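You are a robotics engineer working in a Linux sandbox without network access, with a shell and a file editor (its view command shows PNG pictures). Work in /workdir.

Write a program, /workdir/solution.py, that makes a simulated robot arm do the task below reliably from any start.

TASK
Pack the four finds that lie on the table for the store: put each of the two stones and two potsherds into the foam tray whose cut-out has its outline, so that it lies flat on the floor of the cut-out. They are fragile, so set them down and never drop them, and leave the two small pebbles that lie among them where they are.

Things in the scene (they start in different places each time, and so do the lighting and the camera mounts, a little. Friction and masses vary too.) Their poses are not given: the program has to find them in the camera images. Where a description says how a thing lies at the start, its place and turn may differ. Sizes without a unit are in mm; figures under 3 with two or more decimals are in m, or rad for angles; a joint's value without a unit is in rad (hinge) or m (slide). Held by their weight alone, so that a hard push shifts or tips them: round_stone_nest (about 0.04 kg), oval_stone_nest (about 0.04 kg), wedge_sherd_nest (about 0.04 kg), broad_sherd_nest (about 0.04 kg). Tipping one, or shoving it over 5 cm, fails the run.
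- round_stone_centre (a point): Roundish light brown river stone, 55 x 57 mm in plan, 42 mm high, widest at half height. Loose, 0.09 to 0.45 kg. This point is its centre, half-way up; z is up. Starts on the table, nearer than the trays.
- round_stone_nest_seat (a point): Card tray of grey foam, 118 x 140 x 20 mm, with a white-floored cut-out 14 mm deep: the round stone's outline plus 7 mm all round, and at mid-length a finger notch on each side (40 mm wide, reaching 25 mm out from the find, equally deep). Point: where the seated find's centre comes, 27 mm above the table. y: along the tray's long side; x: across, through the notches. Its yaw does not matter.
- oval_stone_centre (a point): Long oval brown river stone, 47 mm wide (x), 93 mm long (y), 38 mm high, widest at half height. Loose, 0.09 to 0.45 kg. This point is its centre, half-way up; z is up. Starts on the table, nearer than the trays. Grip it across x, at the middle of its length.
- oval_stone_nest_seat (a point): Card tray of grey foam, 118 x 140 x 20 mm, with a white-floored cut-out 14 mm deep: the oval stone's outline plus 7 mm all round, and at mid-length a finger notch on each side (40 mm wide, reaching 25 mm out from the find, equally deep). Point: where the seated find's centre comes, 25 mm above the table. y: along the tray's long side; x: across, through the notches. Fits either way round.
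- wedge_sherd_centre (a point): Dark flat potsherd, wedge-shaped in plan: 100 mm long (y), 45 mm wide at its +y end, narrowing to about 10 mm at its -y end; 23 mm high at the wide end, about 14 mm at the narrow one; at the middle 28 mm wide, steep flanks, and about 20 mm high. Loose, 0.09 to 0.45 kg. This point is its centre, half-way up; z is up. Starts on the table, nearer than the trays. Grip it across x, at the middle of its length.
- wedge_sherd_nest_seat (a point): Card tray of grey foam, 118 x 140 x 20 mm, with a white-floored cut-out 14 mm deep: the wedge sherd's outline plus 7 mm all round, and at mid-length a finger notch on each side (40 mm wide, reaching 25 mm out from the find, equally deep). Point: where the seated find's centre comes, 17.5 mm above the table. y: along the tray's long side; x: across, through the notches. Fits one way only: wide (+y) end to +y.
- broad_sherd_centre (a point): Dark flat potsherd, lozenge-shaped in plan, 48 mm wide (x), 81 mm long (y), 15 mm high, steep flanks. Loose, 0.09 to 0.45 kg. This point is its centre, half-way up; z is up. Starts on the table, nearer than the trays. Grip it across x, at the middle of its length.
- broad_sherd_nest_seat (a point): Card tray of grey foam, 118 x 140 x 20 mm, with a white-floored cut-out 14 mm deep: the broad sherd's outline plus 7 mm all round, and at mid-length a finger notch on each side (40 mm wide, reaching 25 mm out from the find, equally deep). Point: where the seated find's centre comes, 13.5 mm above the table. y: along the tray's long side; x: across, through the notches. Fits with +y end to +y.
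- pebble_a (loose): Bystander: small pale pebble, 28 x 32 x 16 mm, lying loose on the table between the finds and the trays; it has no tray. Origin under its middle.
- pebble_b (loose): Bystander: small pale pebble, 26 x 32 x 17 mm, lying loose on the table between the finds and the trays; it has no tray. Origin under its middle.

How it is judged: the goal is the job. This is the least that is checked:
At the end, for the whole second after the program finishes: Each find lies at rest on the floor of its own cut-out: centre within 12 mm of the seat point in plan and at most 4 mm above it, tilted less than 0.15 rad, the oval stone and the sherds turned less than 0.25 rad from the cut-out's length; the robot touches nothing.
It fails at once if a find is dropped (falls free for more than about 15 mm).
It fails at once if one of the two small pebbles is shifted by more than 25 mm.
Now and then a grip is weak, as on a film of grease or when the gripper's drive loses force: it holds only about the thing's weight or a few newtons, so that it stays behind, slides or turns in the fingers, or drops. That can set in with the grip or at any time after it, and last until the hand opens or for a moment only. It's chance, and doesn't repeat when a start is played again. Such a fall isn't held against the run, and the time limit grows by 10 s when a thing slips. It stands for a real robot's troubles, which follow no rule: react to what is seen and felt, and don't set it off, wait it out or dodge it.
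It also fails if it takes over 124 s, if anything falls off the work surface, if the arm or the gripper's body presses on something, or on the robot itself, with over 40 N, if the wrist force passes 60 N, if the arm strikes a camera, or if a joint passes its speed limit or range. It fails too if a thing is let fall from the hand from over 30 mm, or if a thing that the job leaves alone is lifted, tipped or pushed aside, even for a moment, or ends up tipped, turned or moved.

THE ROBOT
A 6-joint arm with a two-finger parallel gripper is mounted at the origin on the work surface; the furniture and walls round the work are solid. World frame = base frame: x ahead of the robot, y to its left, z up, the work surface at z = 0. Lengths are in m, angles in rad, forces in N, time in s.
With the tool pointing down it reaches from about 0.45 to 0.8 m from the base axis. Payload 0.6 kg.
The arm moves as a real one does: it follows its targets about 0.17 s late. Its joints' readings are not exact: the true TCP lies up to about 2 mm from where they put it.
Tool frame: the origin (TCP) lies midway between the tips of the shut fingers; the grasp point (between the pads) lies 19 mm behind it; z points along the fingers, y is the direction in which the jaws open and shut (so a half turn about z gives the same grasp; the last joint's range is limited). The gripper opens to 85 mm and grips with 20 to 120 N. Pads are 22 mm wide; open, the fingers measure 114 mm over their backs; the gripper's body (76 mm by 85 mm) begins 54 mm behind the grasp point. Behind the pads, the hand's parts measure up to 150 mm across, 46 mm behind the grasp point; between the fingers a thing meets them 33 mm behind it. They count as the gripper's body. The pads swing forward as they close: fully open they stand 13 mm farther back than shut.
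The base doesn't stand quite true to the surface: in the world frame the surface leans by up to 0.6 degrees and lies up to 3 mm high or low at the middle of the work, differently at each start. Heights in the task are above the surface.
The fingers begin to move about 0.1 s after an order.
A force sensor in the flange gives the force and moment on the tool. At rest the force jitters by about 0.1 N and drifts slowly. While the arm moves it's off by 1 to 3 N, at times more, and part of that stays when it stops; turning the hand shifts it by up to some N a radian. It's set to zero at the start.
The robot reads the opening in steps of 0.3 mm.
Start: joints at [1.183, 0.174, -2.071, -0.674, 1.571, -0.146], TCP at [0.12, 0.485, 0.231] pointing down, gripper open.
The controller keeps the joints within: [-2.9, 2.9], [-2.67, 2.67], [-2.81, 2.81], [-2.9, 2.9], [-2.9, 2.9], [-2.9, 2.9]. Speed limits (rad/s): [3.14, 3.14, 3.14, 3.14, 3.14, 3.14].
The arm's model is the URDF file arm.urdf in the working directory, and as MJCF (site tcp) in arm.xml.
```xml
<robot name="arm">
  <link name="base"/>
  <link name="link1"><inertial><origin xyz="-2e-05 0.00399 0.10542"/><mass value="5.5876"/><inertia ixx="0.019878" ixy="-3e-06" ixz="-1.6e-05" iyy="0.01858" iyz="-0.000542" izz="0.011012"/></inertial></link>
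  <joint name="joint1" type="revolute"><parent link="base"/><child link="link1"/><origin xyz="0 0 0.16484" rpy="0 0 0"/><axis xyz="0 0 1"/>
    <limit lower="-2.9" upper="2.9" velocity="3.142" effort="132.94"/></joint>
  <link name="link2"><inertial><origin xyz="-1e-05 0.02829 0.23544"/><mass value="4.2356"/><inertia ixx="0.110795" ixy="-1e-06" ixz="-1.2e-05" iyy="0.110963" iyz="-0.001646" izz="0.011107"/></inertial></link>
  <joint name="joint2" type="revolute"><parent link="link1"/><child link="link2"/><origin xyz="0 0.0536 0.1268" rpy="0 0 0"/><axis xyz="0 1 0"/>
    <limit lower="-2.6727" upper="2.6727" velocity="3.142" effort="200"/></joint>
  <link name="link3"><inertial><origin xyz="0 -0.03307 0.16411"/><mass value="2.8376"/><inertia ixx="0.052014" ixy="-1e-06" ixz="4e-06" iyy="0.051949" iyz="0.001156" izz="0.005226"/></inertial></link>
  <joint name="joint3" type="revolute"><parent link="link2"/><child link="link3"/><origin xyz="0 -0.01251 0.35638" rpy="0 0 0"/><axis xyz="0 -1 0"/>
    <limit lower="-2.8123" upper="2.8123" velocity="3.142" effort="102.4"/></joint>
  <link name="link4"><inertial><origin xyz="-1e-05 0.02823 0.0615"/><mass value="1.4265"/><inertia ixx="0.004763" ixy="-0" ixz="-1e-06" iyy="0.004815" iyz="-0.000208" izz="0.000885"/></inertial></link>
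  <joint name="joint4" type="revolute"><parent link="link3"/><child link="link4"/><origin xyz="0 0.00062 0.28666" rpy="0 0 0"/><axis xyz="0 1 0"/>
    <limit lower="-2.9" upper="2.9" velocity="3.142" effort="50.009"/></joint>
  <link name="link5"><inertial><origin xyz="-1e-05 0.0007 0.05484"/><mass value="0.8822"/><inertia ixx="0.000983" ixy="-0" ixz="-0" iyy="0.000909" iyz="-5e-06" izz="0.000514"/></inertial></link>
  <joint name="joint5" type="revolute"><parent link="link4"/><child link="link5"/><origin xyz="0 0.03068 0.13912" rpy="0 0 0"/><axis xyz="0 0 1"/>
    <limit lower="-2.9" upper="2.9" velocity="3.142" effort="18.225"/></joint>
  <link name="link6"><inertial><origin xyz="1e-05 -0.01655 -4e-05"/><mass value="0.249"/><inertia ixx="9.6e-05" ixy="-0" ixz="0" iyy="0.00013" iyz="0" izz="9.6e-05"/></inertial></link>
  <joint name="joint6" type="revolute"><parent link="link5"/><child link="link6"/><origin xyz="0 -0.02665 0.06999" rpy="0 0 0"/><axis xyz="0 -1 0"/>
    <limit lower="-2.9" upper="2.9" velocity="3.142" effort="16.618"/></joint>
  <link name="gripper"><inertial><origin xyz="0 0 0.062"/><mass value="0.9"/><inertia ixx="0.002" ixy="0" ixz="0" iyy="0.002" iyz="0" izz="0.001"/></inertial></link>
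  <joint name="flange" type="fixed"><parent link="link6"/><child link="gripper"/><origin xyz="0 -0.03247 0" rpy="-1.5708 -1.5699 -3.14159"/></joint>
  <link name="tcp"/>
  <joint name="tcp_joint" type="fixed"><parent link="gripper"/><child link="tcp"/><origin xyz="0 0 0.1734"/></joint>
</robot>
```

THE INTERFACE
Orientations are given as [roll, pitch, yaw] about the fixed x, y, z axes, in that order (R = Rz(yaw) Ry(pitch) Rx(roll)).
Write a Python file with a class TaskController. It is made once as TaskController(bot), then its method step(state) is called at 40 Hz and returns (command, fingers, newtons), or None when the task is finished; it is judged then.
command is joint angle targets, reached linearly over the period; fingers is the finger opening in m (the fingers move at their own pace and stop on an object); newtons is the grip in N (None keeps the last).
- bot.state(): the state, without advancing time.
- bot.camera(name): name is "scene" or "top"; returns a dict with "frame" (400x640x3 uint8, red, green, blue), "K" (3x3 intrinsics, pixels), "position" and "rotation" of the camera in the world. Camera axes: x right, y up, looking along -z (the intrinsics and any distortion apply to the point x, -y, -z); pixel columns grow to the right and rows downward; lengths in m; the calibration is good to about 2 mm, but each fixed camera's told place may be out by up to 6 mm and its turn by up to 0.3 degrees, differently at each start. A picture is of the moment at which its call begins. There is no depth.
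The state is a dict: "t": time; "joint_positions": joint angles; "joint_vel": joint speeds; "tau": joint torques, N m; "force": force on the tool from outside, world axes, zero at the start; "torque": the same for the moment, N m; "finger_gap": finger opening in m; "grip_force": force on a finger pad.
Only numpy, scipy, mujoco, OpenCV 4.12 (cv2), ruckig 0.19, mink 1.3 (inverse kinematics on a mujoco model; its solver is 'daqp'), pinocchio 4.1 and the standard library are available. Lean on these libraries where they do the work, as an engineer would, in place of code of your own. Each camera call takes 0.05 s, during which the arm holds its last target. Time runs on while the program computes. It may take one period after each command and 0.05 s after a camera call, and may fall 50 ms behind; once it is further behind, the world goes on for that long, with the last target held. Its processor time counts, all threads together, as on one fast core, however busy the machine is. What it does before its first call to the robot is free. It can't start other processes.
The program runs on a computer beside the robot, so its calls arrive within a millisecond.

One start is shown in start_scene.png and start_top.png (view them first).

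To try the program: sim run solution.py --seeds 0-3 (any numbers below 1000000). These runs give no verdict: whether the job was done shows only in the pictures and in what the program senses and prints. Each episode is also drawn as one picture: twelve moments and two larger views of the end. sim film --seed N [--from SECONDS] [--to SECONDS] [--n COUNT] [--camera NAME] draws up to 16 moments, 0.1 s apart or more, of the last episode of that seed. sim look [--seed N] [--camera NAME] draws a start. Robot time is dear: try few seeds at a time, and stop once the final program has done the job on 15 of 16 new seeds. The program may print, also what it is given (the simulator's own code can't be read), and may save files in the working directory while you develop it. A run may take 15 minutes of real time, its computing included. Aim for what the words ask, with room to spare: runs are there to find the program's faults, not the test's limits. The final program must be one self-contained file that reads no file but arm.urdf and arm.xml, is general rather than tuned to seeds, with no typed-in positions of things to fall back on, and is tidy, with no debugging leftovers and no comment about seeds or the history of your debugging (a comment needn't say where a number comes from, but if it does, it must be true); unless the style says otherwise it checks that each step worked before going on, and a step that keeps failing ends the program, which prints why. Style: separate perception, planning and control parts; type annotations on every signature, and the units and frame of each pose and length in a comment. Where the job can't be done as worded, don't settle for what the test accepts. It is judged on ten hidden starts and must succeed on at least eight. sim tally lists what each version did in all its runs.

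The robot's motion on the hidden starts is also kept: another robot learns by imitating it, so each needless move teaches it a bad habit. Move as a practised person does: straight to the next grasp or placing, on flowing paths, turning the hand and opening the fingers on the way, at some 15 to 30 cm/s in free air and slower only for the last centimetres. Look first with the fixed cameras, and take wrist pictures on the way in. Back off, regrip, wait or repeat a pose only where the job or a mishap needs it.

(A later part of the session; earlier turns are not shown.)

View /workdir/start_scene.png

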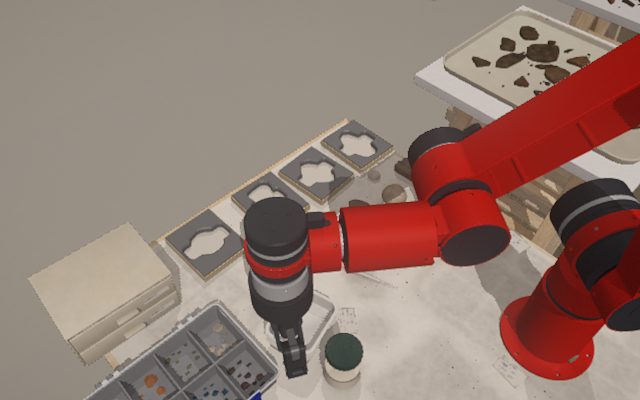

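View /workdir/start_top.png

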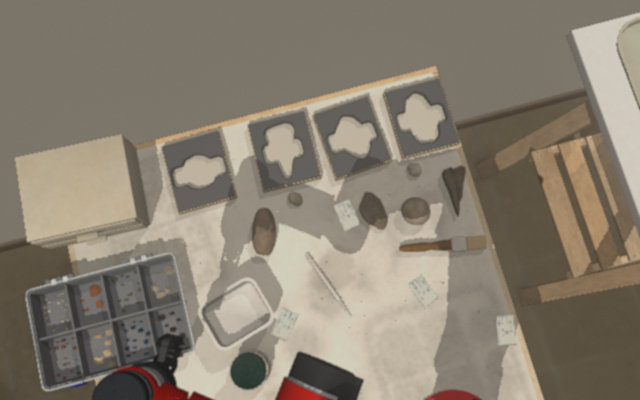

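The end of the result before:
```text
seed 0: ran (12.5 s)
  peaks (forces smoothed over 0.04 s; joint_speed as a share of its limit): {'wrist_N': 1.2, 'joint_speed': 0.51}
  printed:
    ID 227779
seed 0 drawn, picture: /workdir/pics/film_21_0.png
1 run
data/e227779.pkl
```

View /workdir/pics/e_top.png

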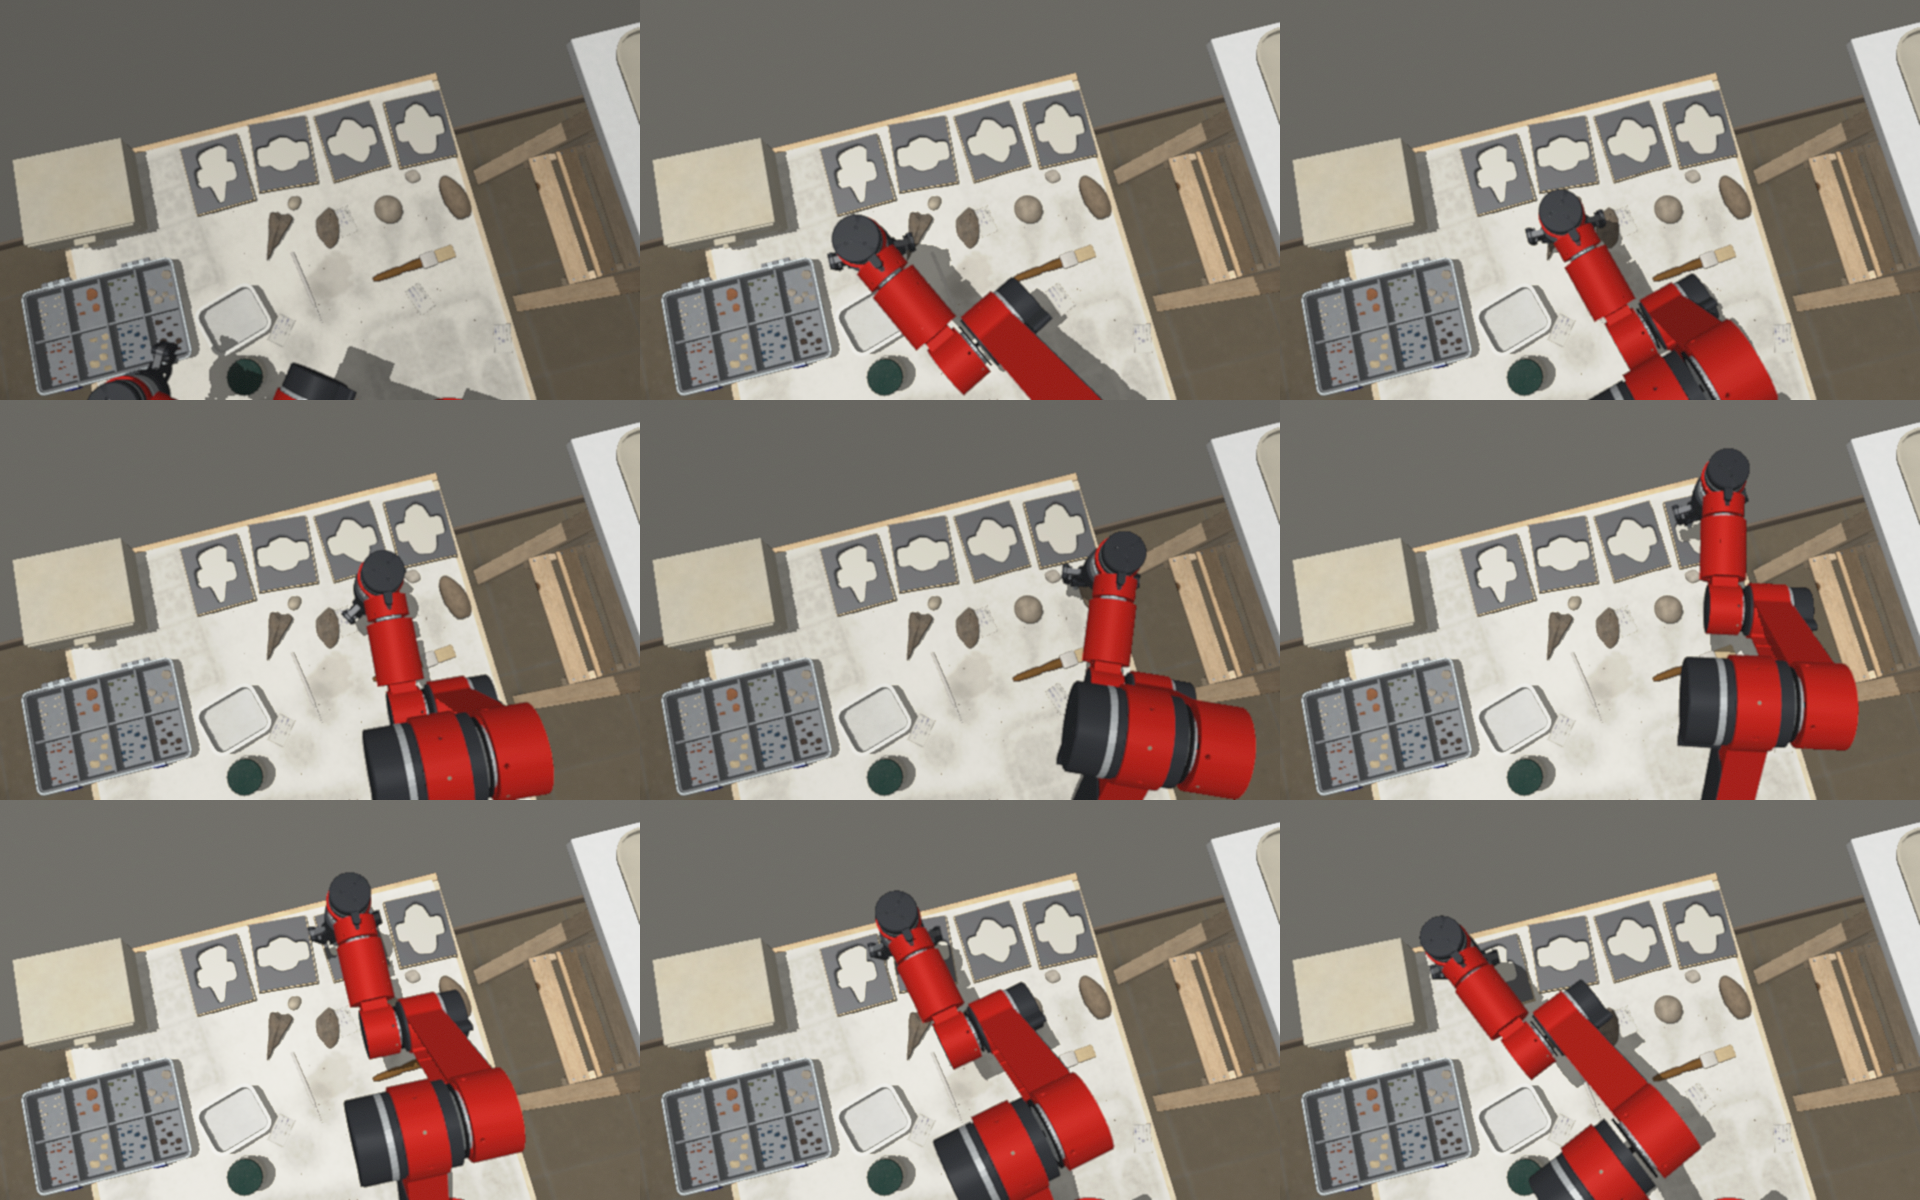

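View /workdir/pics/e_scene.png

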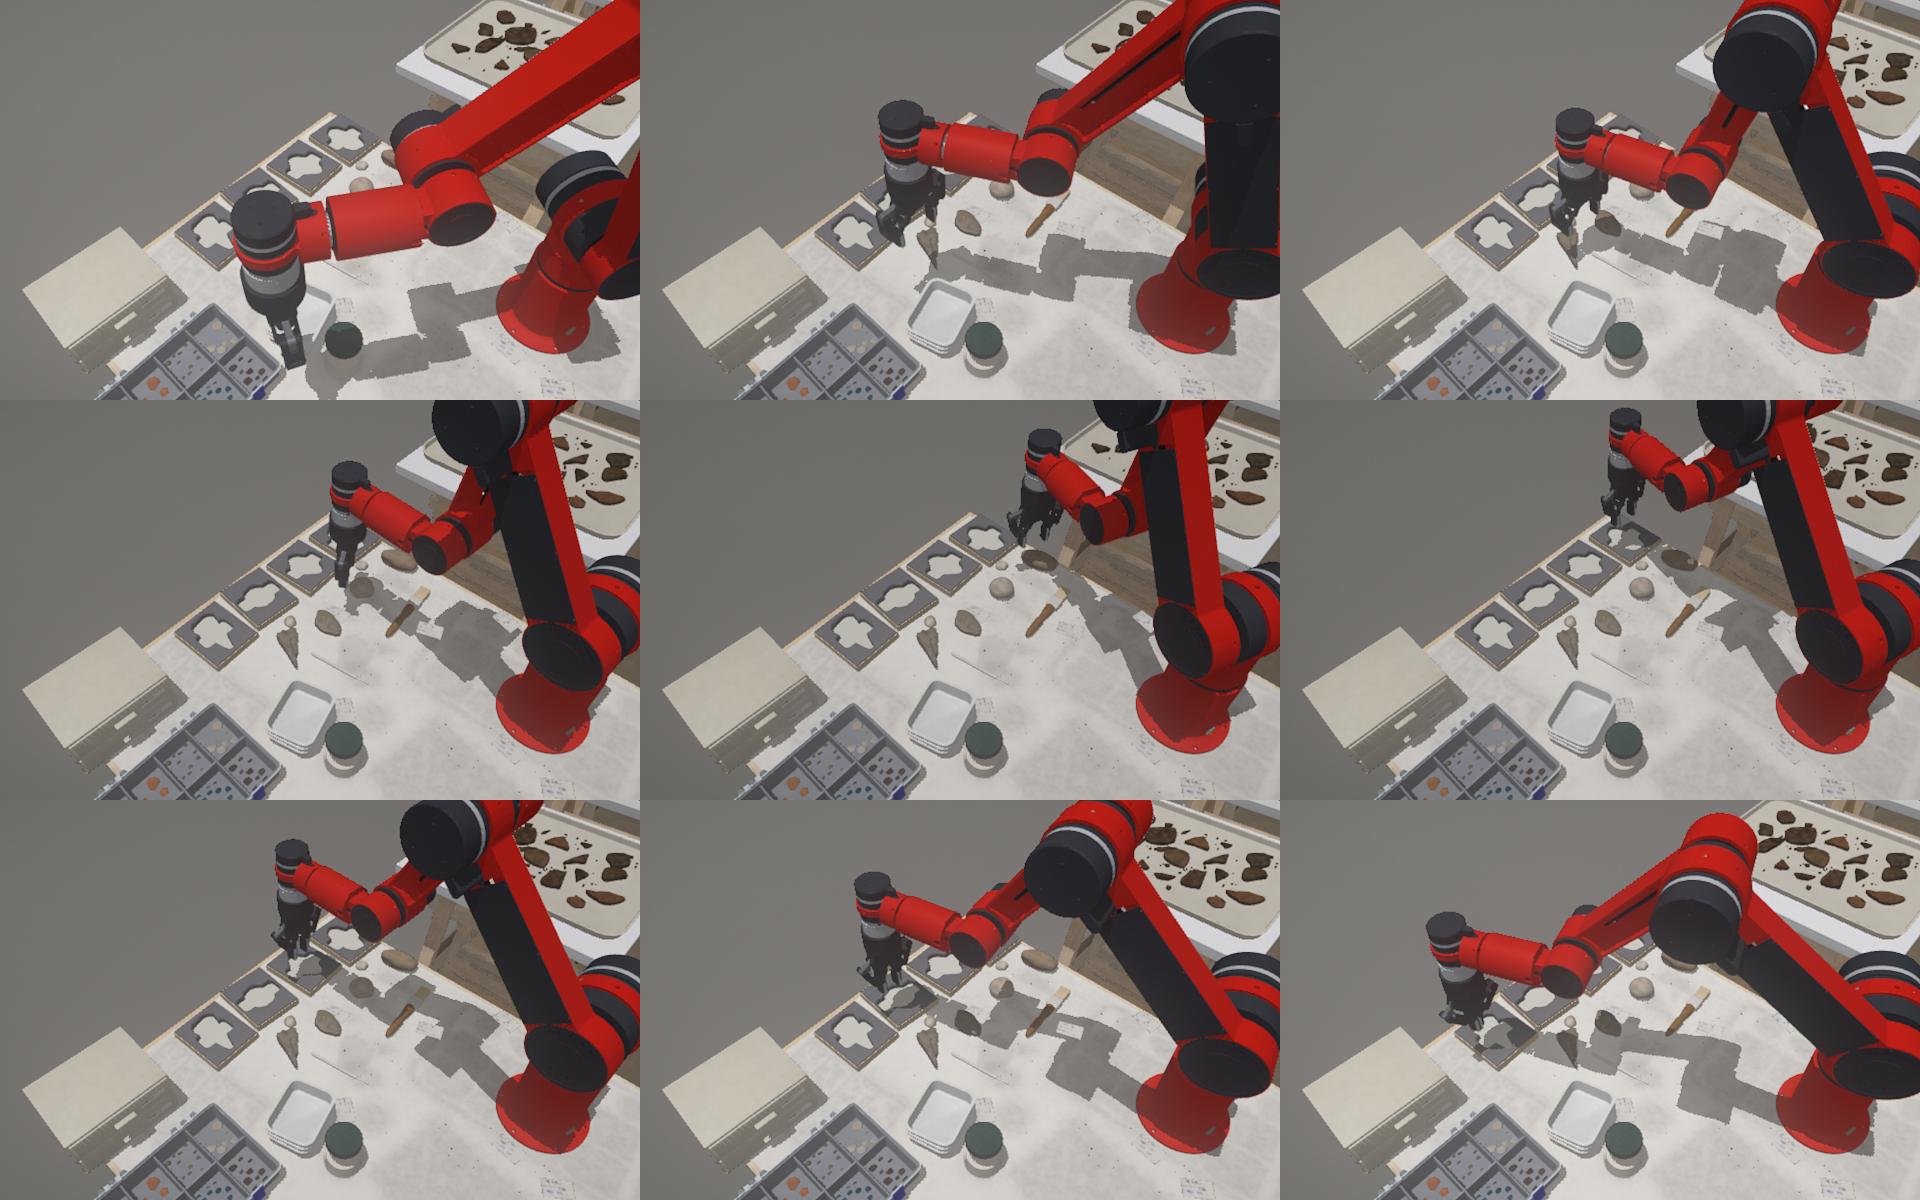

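```bash
cd /workdir; python - <<'E'
import pickle,glob,cv2,numpy as np
from util import *;from kin import *
sh,log=pickle.load(open(glob.glob('data/e*')[0],'rb'))
rows=[]
for c in('top','scene'):
    im=[]
    for s in sh[1:]:
        st,C=s[c];p,R=fk(st['joint_positions']);u=proj(C,p-R[:,2]*(.27 if c=='top' else .15))
        k=5 if c=='top' else 3
        M=np.array([[k,0,225-k*u[0]],[0,k,(170 if c=='top' else 225)-k*u[1]]])
        im.append(cv2.warpAffine(C['frame'],M,(450,450),flags=cv2.INTER_CUBIC))
    rows+=[np.hstack(im[:4]),np.hstack(im[4:])]
cv2.imwrite('pics/a.png',np.vstack(rows)[...,::-1])
for q,g,st in log[60:175:2]:
    print('%.3f'%st['t'],(fk(q)[0]*1e3).round(1),(fk(st['joint_positions'])[0]*1e3).round(1),g,round(st['finger_gap'],4),st['force'].round(2))
E
python -c "import matplotlib"
```

View /workdir/pics/a.png

```text
1.625 [330. 380. 160.] [329.3 380.2 160.2] 0.07 0.0699 [ 4.19 -3.74  0.42]
1.775 [330. 380. 160.] [329.6 380.2 160.1] 0.07 0.0699 [ 4.3  -3.18  0.07]
1.825 [330.3 379.6 159.6] [329.7 380.2 160.1] 0.07 0.0699 [ 4.47 -3.72  0.04]
1.875 [331.1 378.3 158.2] [329.8 380.1 160. ] 0.07 0.0699 [ 4.   -3.56 -0.14]
1.925 [332.7 375.7 155.4] [330.3 380.1 160. ] 0.07 0.0699 [ 4.79 -3.38 -0.38]
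1.975 [335.2 371.7 151.2] [331.5 379.7 159.8] 0.07 0.0699 [ 4.24 -3.5   0.57]
2.025 [338.5 366.4 145.5] [332.8 378.2 158.3] 0.07 0.0699 [ 4.22 -2.62  0.45]
2.075 [342.6 359.8 138.5] [334.5 375.3 155.1] 0.07 0.0699 [ 3.96 -3.23  0.56]
2.125 [347.3 352.3 130.5] [336.9 371.1 150.5] 0.07 0.0699 [ 3.27 -3.09  0.45]
2.175 [352.4 344.2 121.9] [340.2 366.  145. ] 0.07 0.0699 [ 3.12 -3.18  0.62]
2.225 [357.6 335.8 113.1] [344.3 360.  138.5] 0.07 0.0699 [ 3.41 -3.41  1.09]
2.275 [362.7 327.7 104.5] [348.8 353.  130.9] 0.07 0.0699 [ 4.59 -2.68  0.93]
2.325 [367.4 320.2  96.5] [353.6 345.5 122.8] 0.07 0.0699 [ 4.43 -3.    0.52]
2.375 [371.5 313.6  89.5] [358.4 337.7 114.4] 0.07 0.0699 [ 3.46 -4.04  0.16]
2.425 [374.8 308.3  83.8] [363.1 330.  106.2] 0.07 0.0699 [ 4.45 -3.72 -0.65]
2.475 [377.3 304.3  79.6] [367.4 322.9  98.5] 0.07 0.0699 [ 4.12 -3.91 -0.64]
2.525 [378.9 301.7  76.8] [371.1 316.5  91.8] 0.07 0.0699 [ 3.81 -4.46 -0.22]
2.575 [379.7 300.4  75.4] [374.2 311.1  86.2] 0.07 0.0699 [ 4.42 -4.55 -0.1 ]
2.625 [380. 300.  75.] [376.6 307.   81.9] 0.07 0.0699 [ 4.85 -4.79 -0.62]
2.675 [380. 300.  75.] [378.2 304.2  78.9] 0.07 0.0699 [ 4.8  -3.81 -0.72]
2.725 [380. 300.  75.] [379.2 302.5  77.3] 0.07 0.0699 [ 4.52 -3.88 -1.24]
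2.775 [380. 300.  75.] [379.8 301.6  76.5] 0.07 0.0699 [ 4.57 -3.94 -0.68]
2.825 [380. 300.  75.] [380.2 301.2  76.2] 0.07 0.0699 [ 4.33 -3.8   0.09]
2.875 [380. 300.  75.] [380.3 301.   76. ] 0.07 0.0699 [ 4.4  -3.94 -0.19]
2.925 [380. 300.  75.] [380.3 300.8  75.9] 0.07 0.0699 [ 4.84 -3.84 -0.05]
2.975 [380. 300.  75.] [380.3 300.7  75.7] 0.07 0.0699 [ 4.28 -3.88  0.21]
3.125 [380. 300.  75.] [380.1 300.4  75.4] 0.06 0.0699 [ 4.87 -3.42 -0.2 ]
3.175 [380.3 299.2  75. ] [380.1 300.3  75.3] 0.06 0.0699 [ 4.53 -3.72 -0.22]
3.225 [381.3 296.8  75. ] [380.1 300.2  75.3] 0.06 0.0675 [ 4.77 -3.85  0.1 ]
3.275 [383.2 291.9  75. ] [380.3 299.6  75.2] 0.06 0.061 [ 4.32 -2.94  0.14]
3.325 [386.2 284.5  75. ] [380.9 298.   75. ] 0.06 0.0601 [ 4.5  -3.36 -0.05]
3.375 [390.2 274.4  75. ] [382.  294.7  74.7] 0.06 0.0601 [ 3.57 -3.04 -0.26]
3.425 [395.2 262.1  75. ] [384.  289.3  74.3] 0.06 0.0601 [ 3.46 -2.65  0.11]
3.475 [400.8 248.   75. ] [387.  282.   74.3] 0.06 0.0601 [ 3.89 -2.08 -0.52]
3.525 [406.9 232.8  75. ] [391.  272.5  74.3] 0.06 0.0601 [ 4.6  -2.06 -0.95]
3.575 [413.1 217.2  75. ] [395.9 261.   74.3] 0.06 0.0601 [ 4.01 -2.56 -0.39]
3.625 [419.2 202.   75. ] [401.3 248.   74.3] 0.06 0.0601 [ 3.14 -2.5  -1.41]
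3.675 [424.8 187.9  75. ] [407.1 233.9  74.3] 0.06 0.0601 [ 2.79 -2.54 -0.26]
3.725 [429.8 175.6  75. ] [413.  219.5  74.4] 0.06 0.0601 [ 2.37 -2.49  0.13]
3.775 [433.8 165.5  75. ] [418.8 205.3  74.4] 0.06 0.0601 [ 3.9  -3.02  0.48]
3.825 [436.8 158.1  75. ] [424.  192.1  74.4] 0.06 0.0601 [ 4.43 -2.6   0.1 ]
3.875 [438.7 153.2  75. ] [428.6 180.4  74.4] 0.06 0.0601 [ 4.45 -2.05  0.2 ]
3.925 [439.7 150.8  75. ] [432.4 170.6  74.4] 0.06 0.0601 [ 2.88 -2.13 -0.56]
3.975 [440. 150.  75.] [435.2 163.1  74.4] 0.06 0.0601 [ 3.37 -2.61 -0.13]
4.025 [440. 150.  75.] [437.2 157.7  74.5] 0.06 0.0601 [ 3.03 -1.48 -0.02]
4.075 [440. 150.  75.] [438.4 154.4  74.5] 0.06 0.0601 [ 3.28 -2.08  0.33]
4.125 [440. 150.  75.] [439.1 152.4  74.4] 0.06 0.0601 [ 3.12 -2.31 -0.15]
4.175 [440. 150.  75.] [439.4 151.3  74.5] 0.06 0.0601 [ 2.79 -1.41 -0.06]
4.225 [440. 150.  75.] [439.7 150.9  74.6] 0.06 0.0601 [ 3.21 -1.49  0.04]
4.275 [440. 150.  75.] [439.7 150.6  74.7] 0.06 0.0601 [ 3.19 -1.23  0.1 ]
4.325 [440. 150.  75.] [439.8 150.5  74.8] 0.06 0.0601 [ 2.69 -1.18 -0.68]
4.475 [440. 150.  75.] [439.9 150.4  74.9] 0.05 0.0601 [ 2.9  -0.72 -0.6 ]
4.525 [440.2 149.2  75. ] [439.9 150.3  75. ] 0.05 0.0601 [ 2.77 -0.81 -0.27]
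4.575 [440.6 146.8  75. ] [440.  150.2  75. ] 0.05 0.0577 [ 2.75 -0.9  -0.56]
4.625 [441.6 141.9  75. ] [440.  149.6  75. ] 0.05 0.0509 [ 2.65 -1.05 -0.3 ]
4.675 [443.1 134.5  75. ] [440.3 147.9  74.9] 0.05 0.05 [ 2.56 -0.59 -0.49]
4.725 [445.1 124.4  75. ] [441.  144.7  75. ] 0.05 0.05 [ 2.93 -0.23 -0.26]
4.775 [447.6 112.1  75. ] [442.1 139.4  75. ] 0.05 0.05 [ 2.27 -1.33  0.25]
Traceback (most recent call last):
  File "<string>", line 1, in <module>
    import matplotlib
ModuleNotFoundError: No module named 'matplotlib'
```

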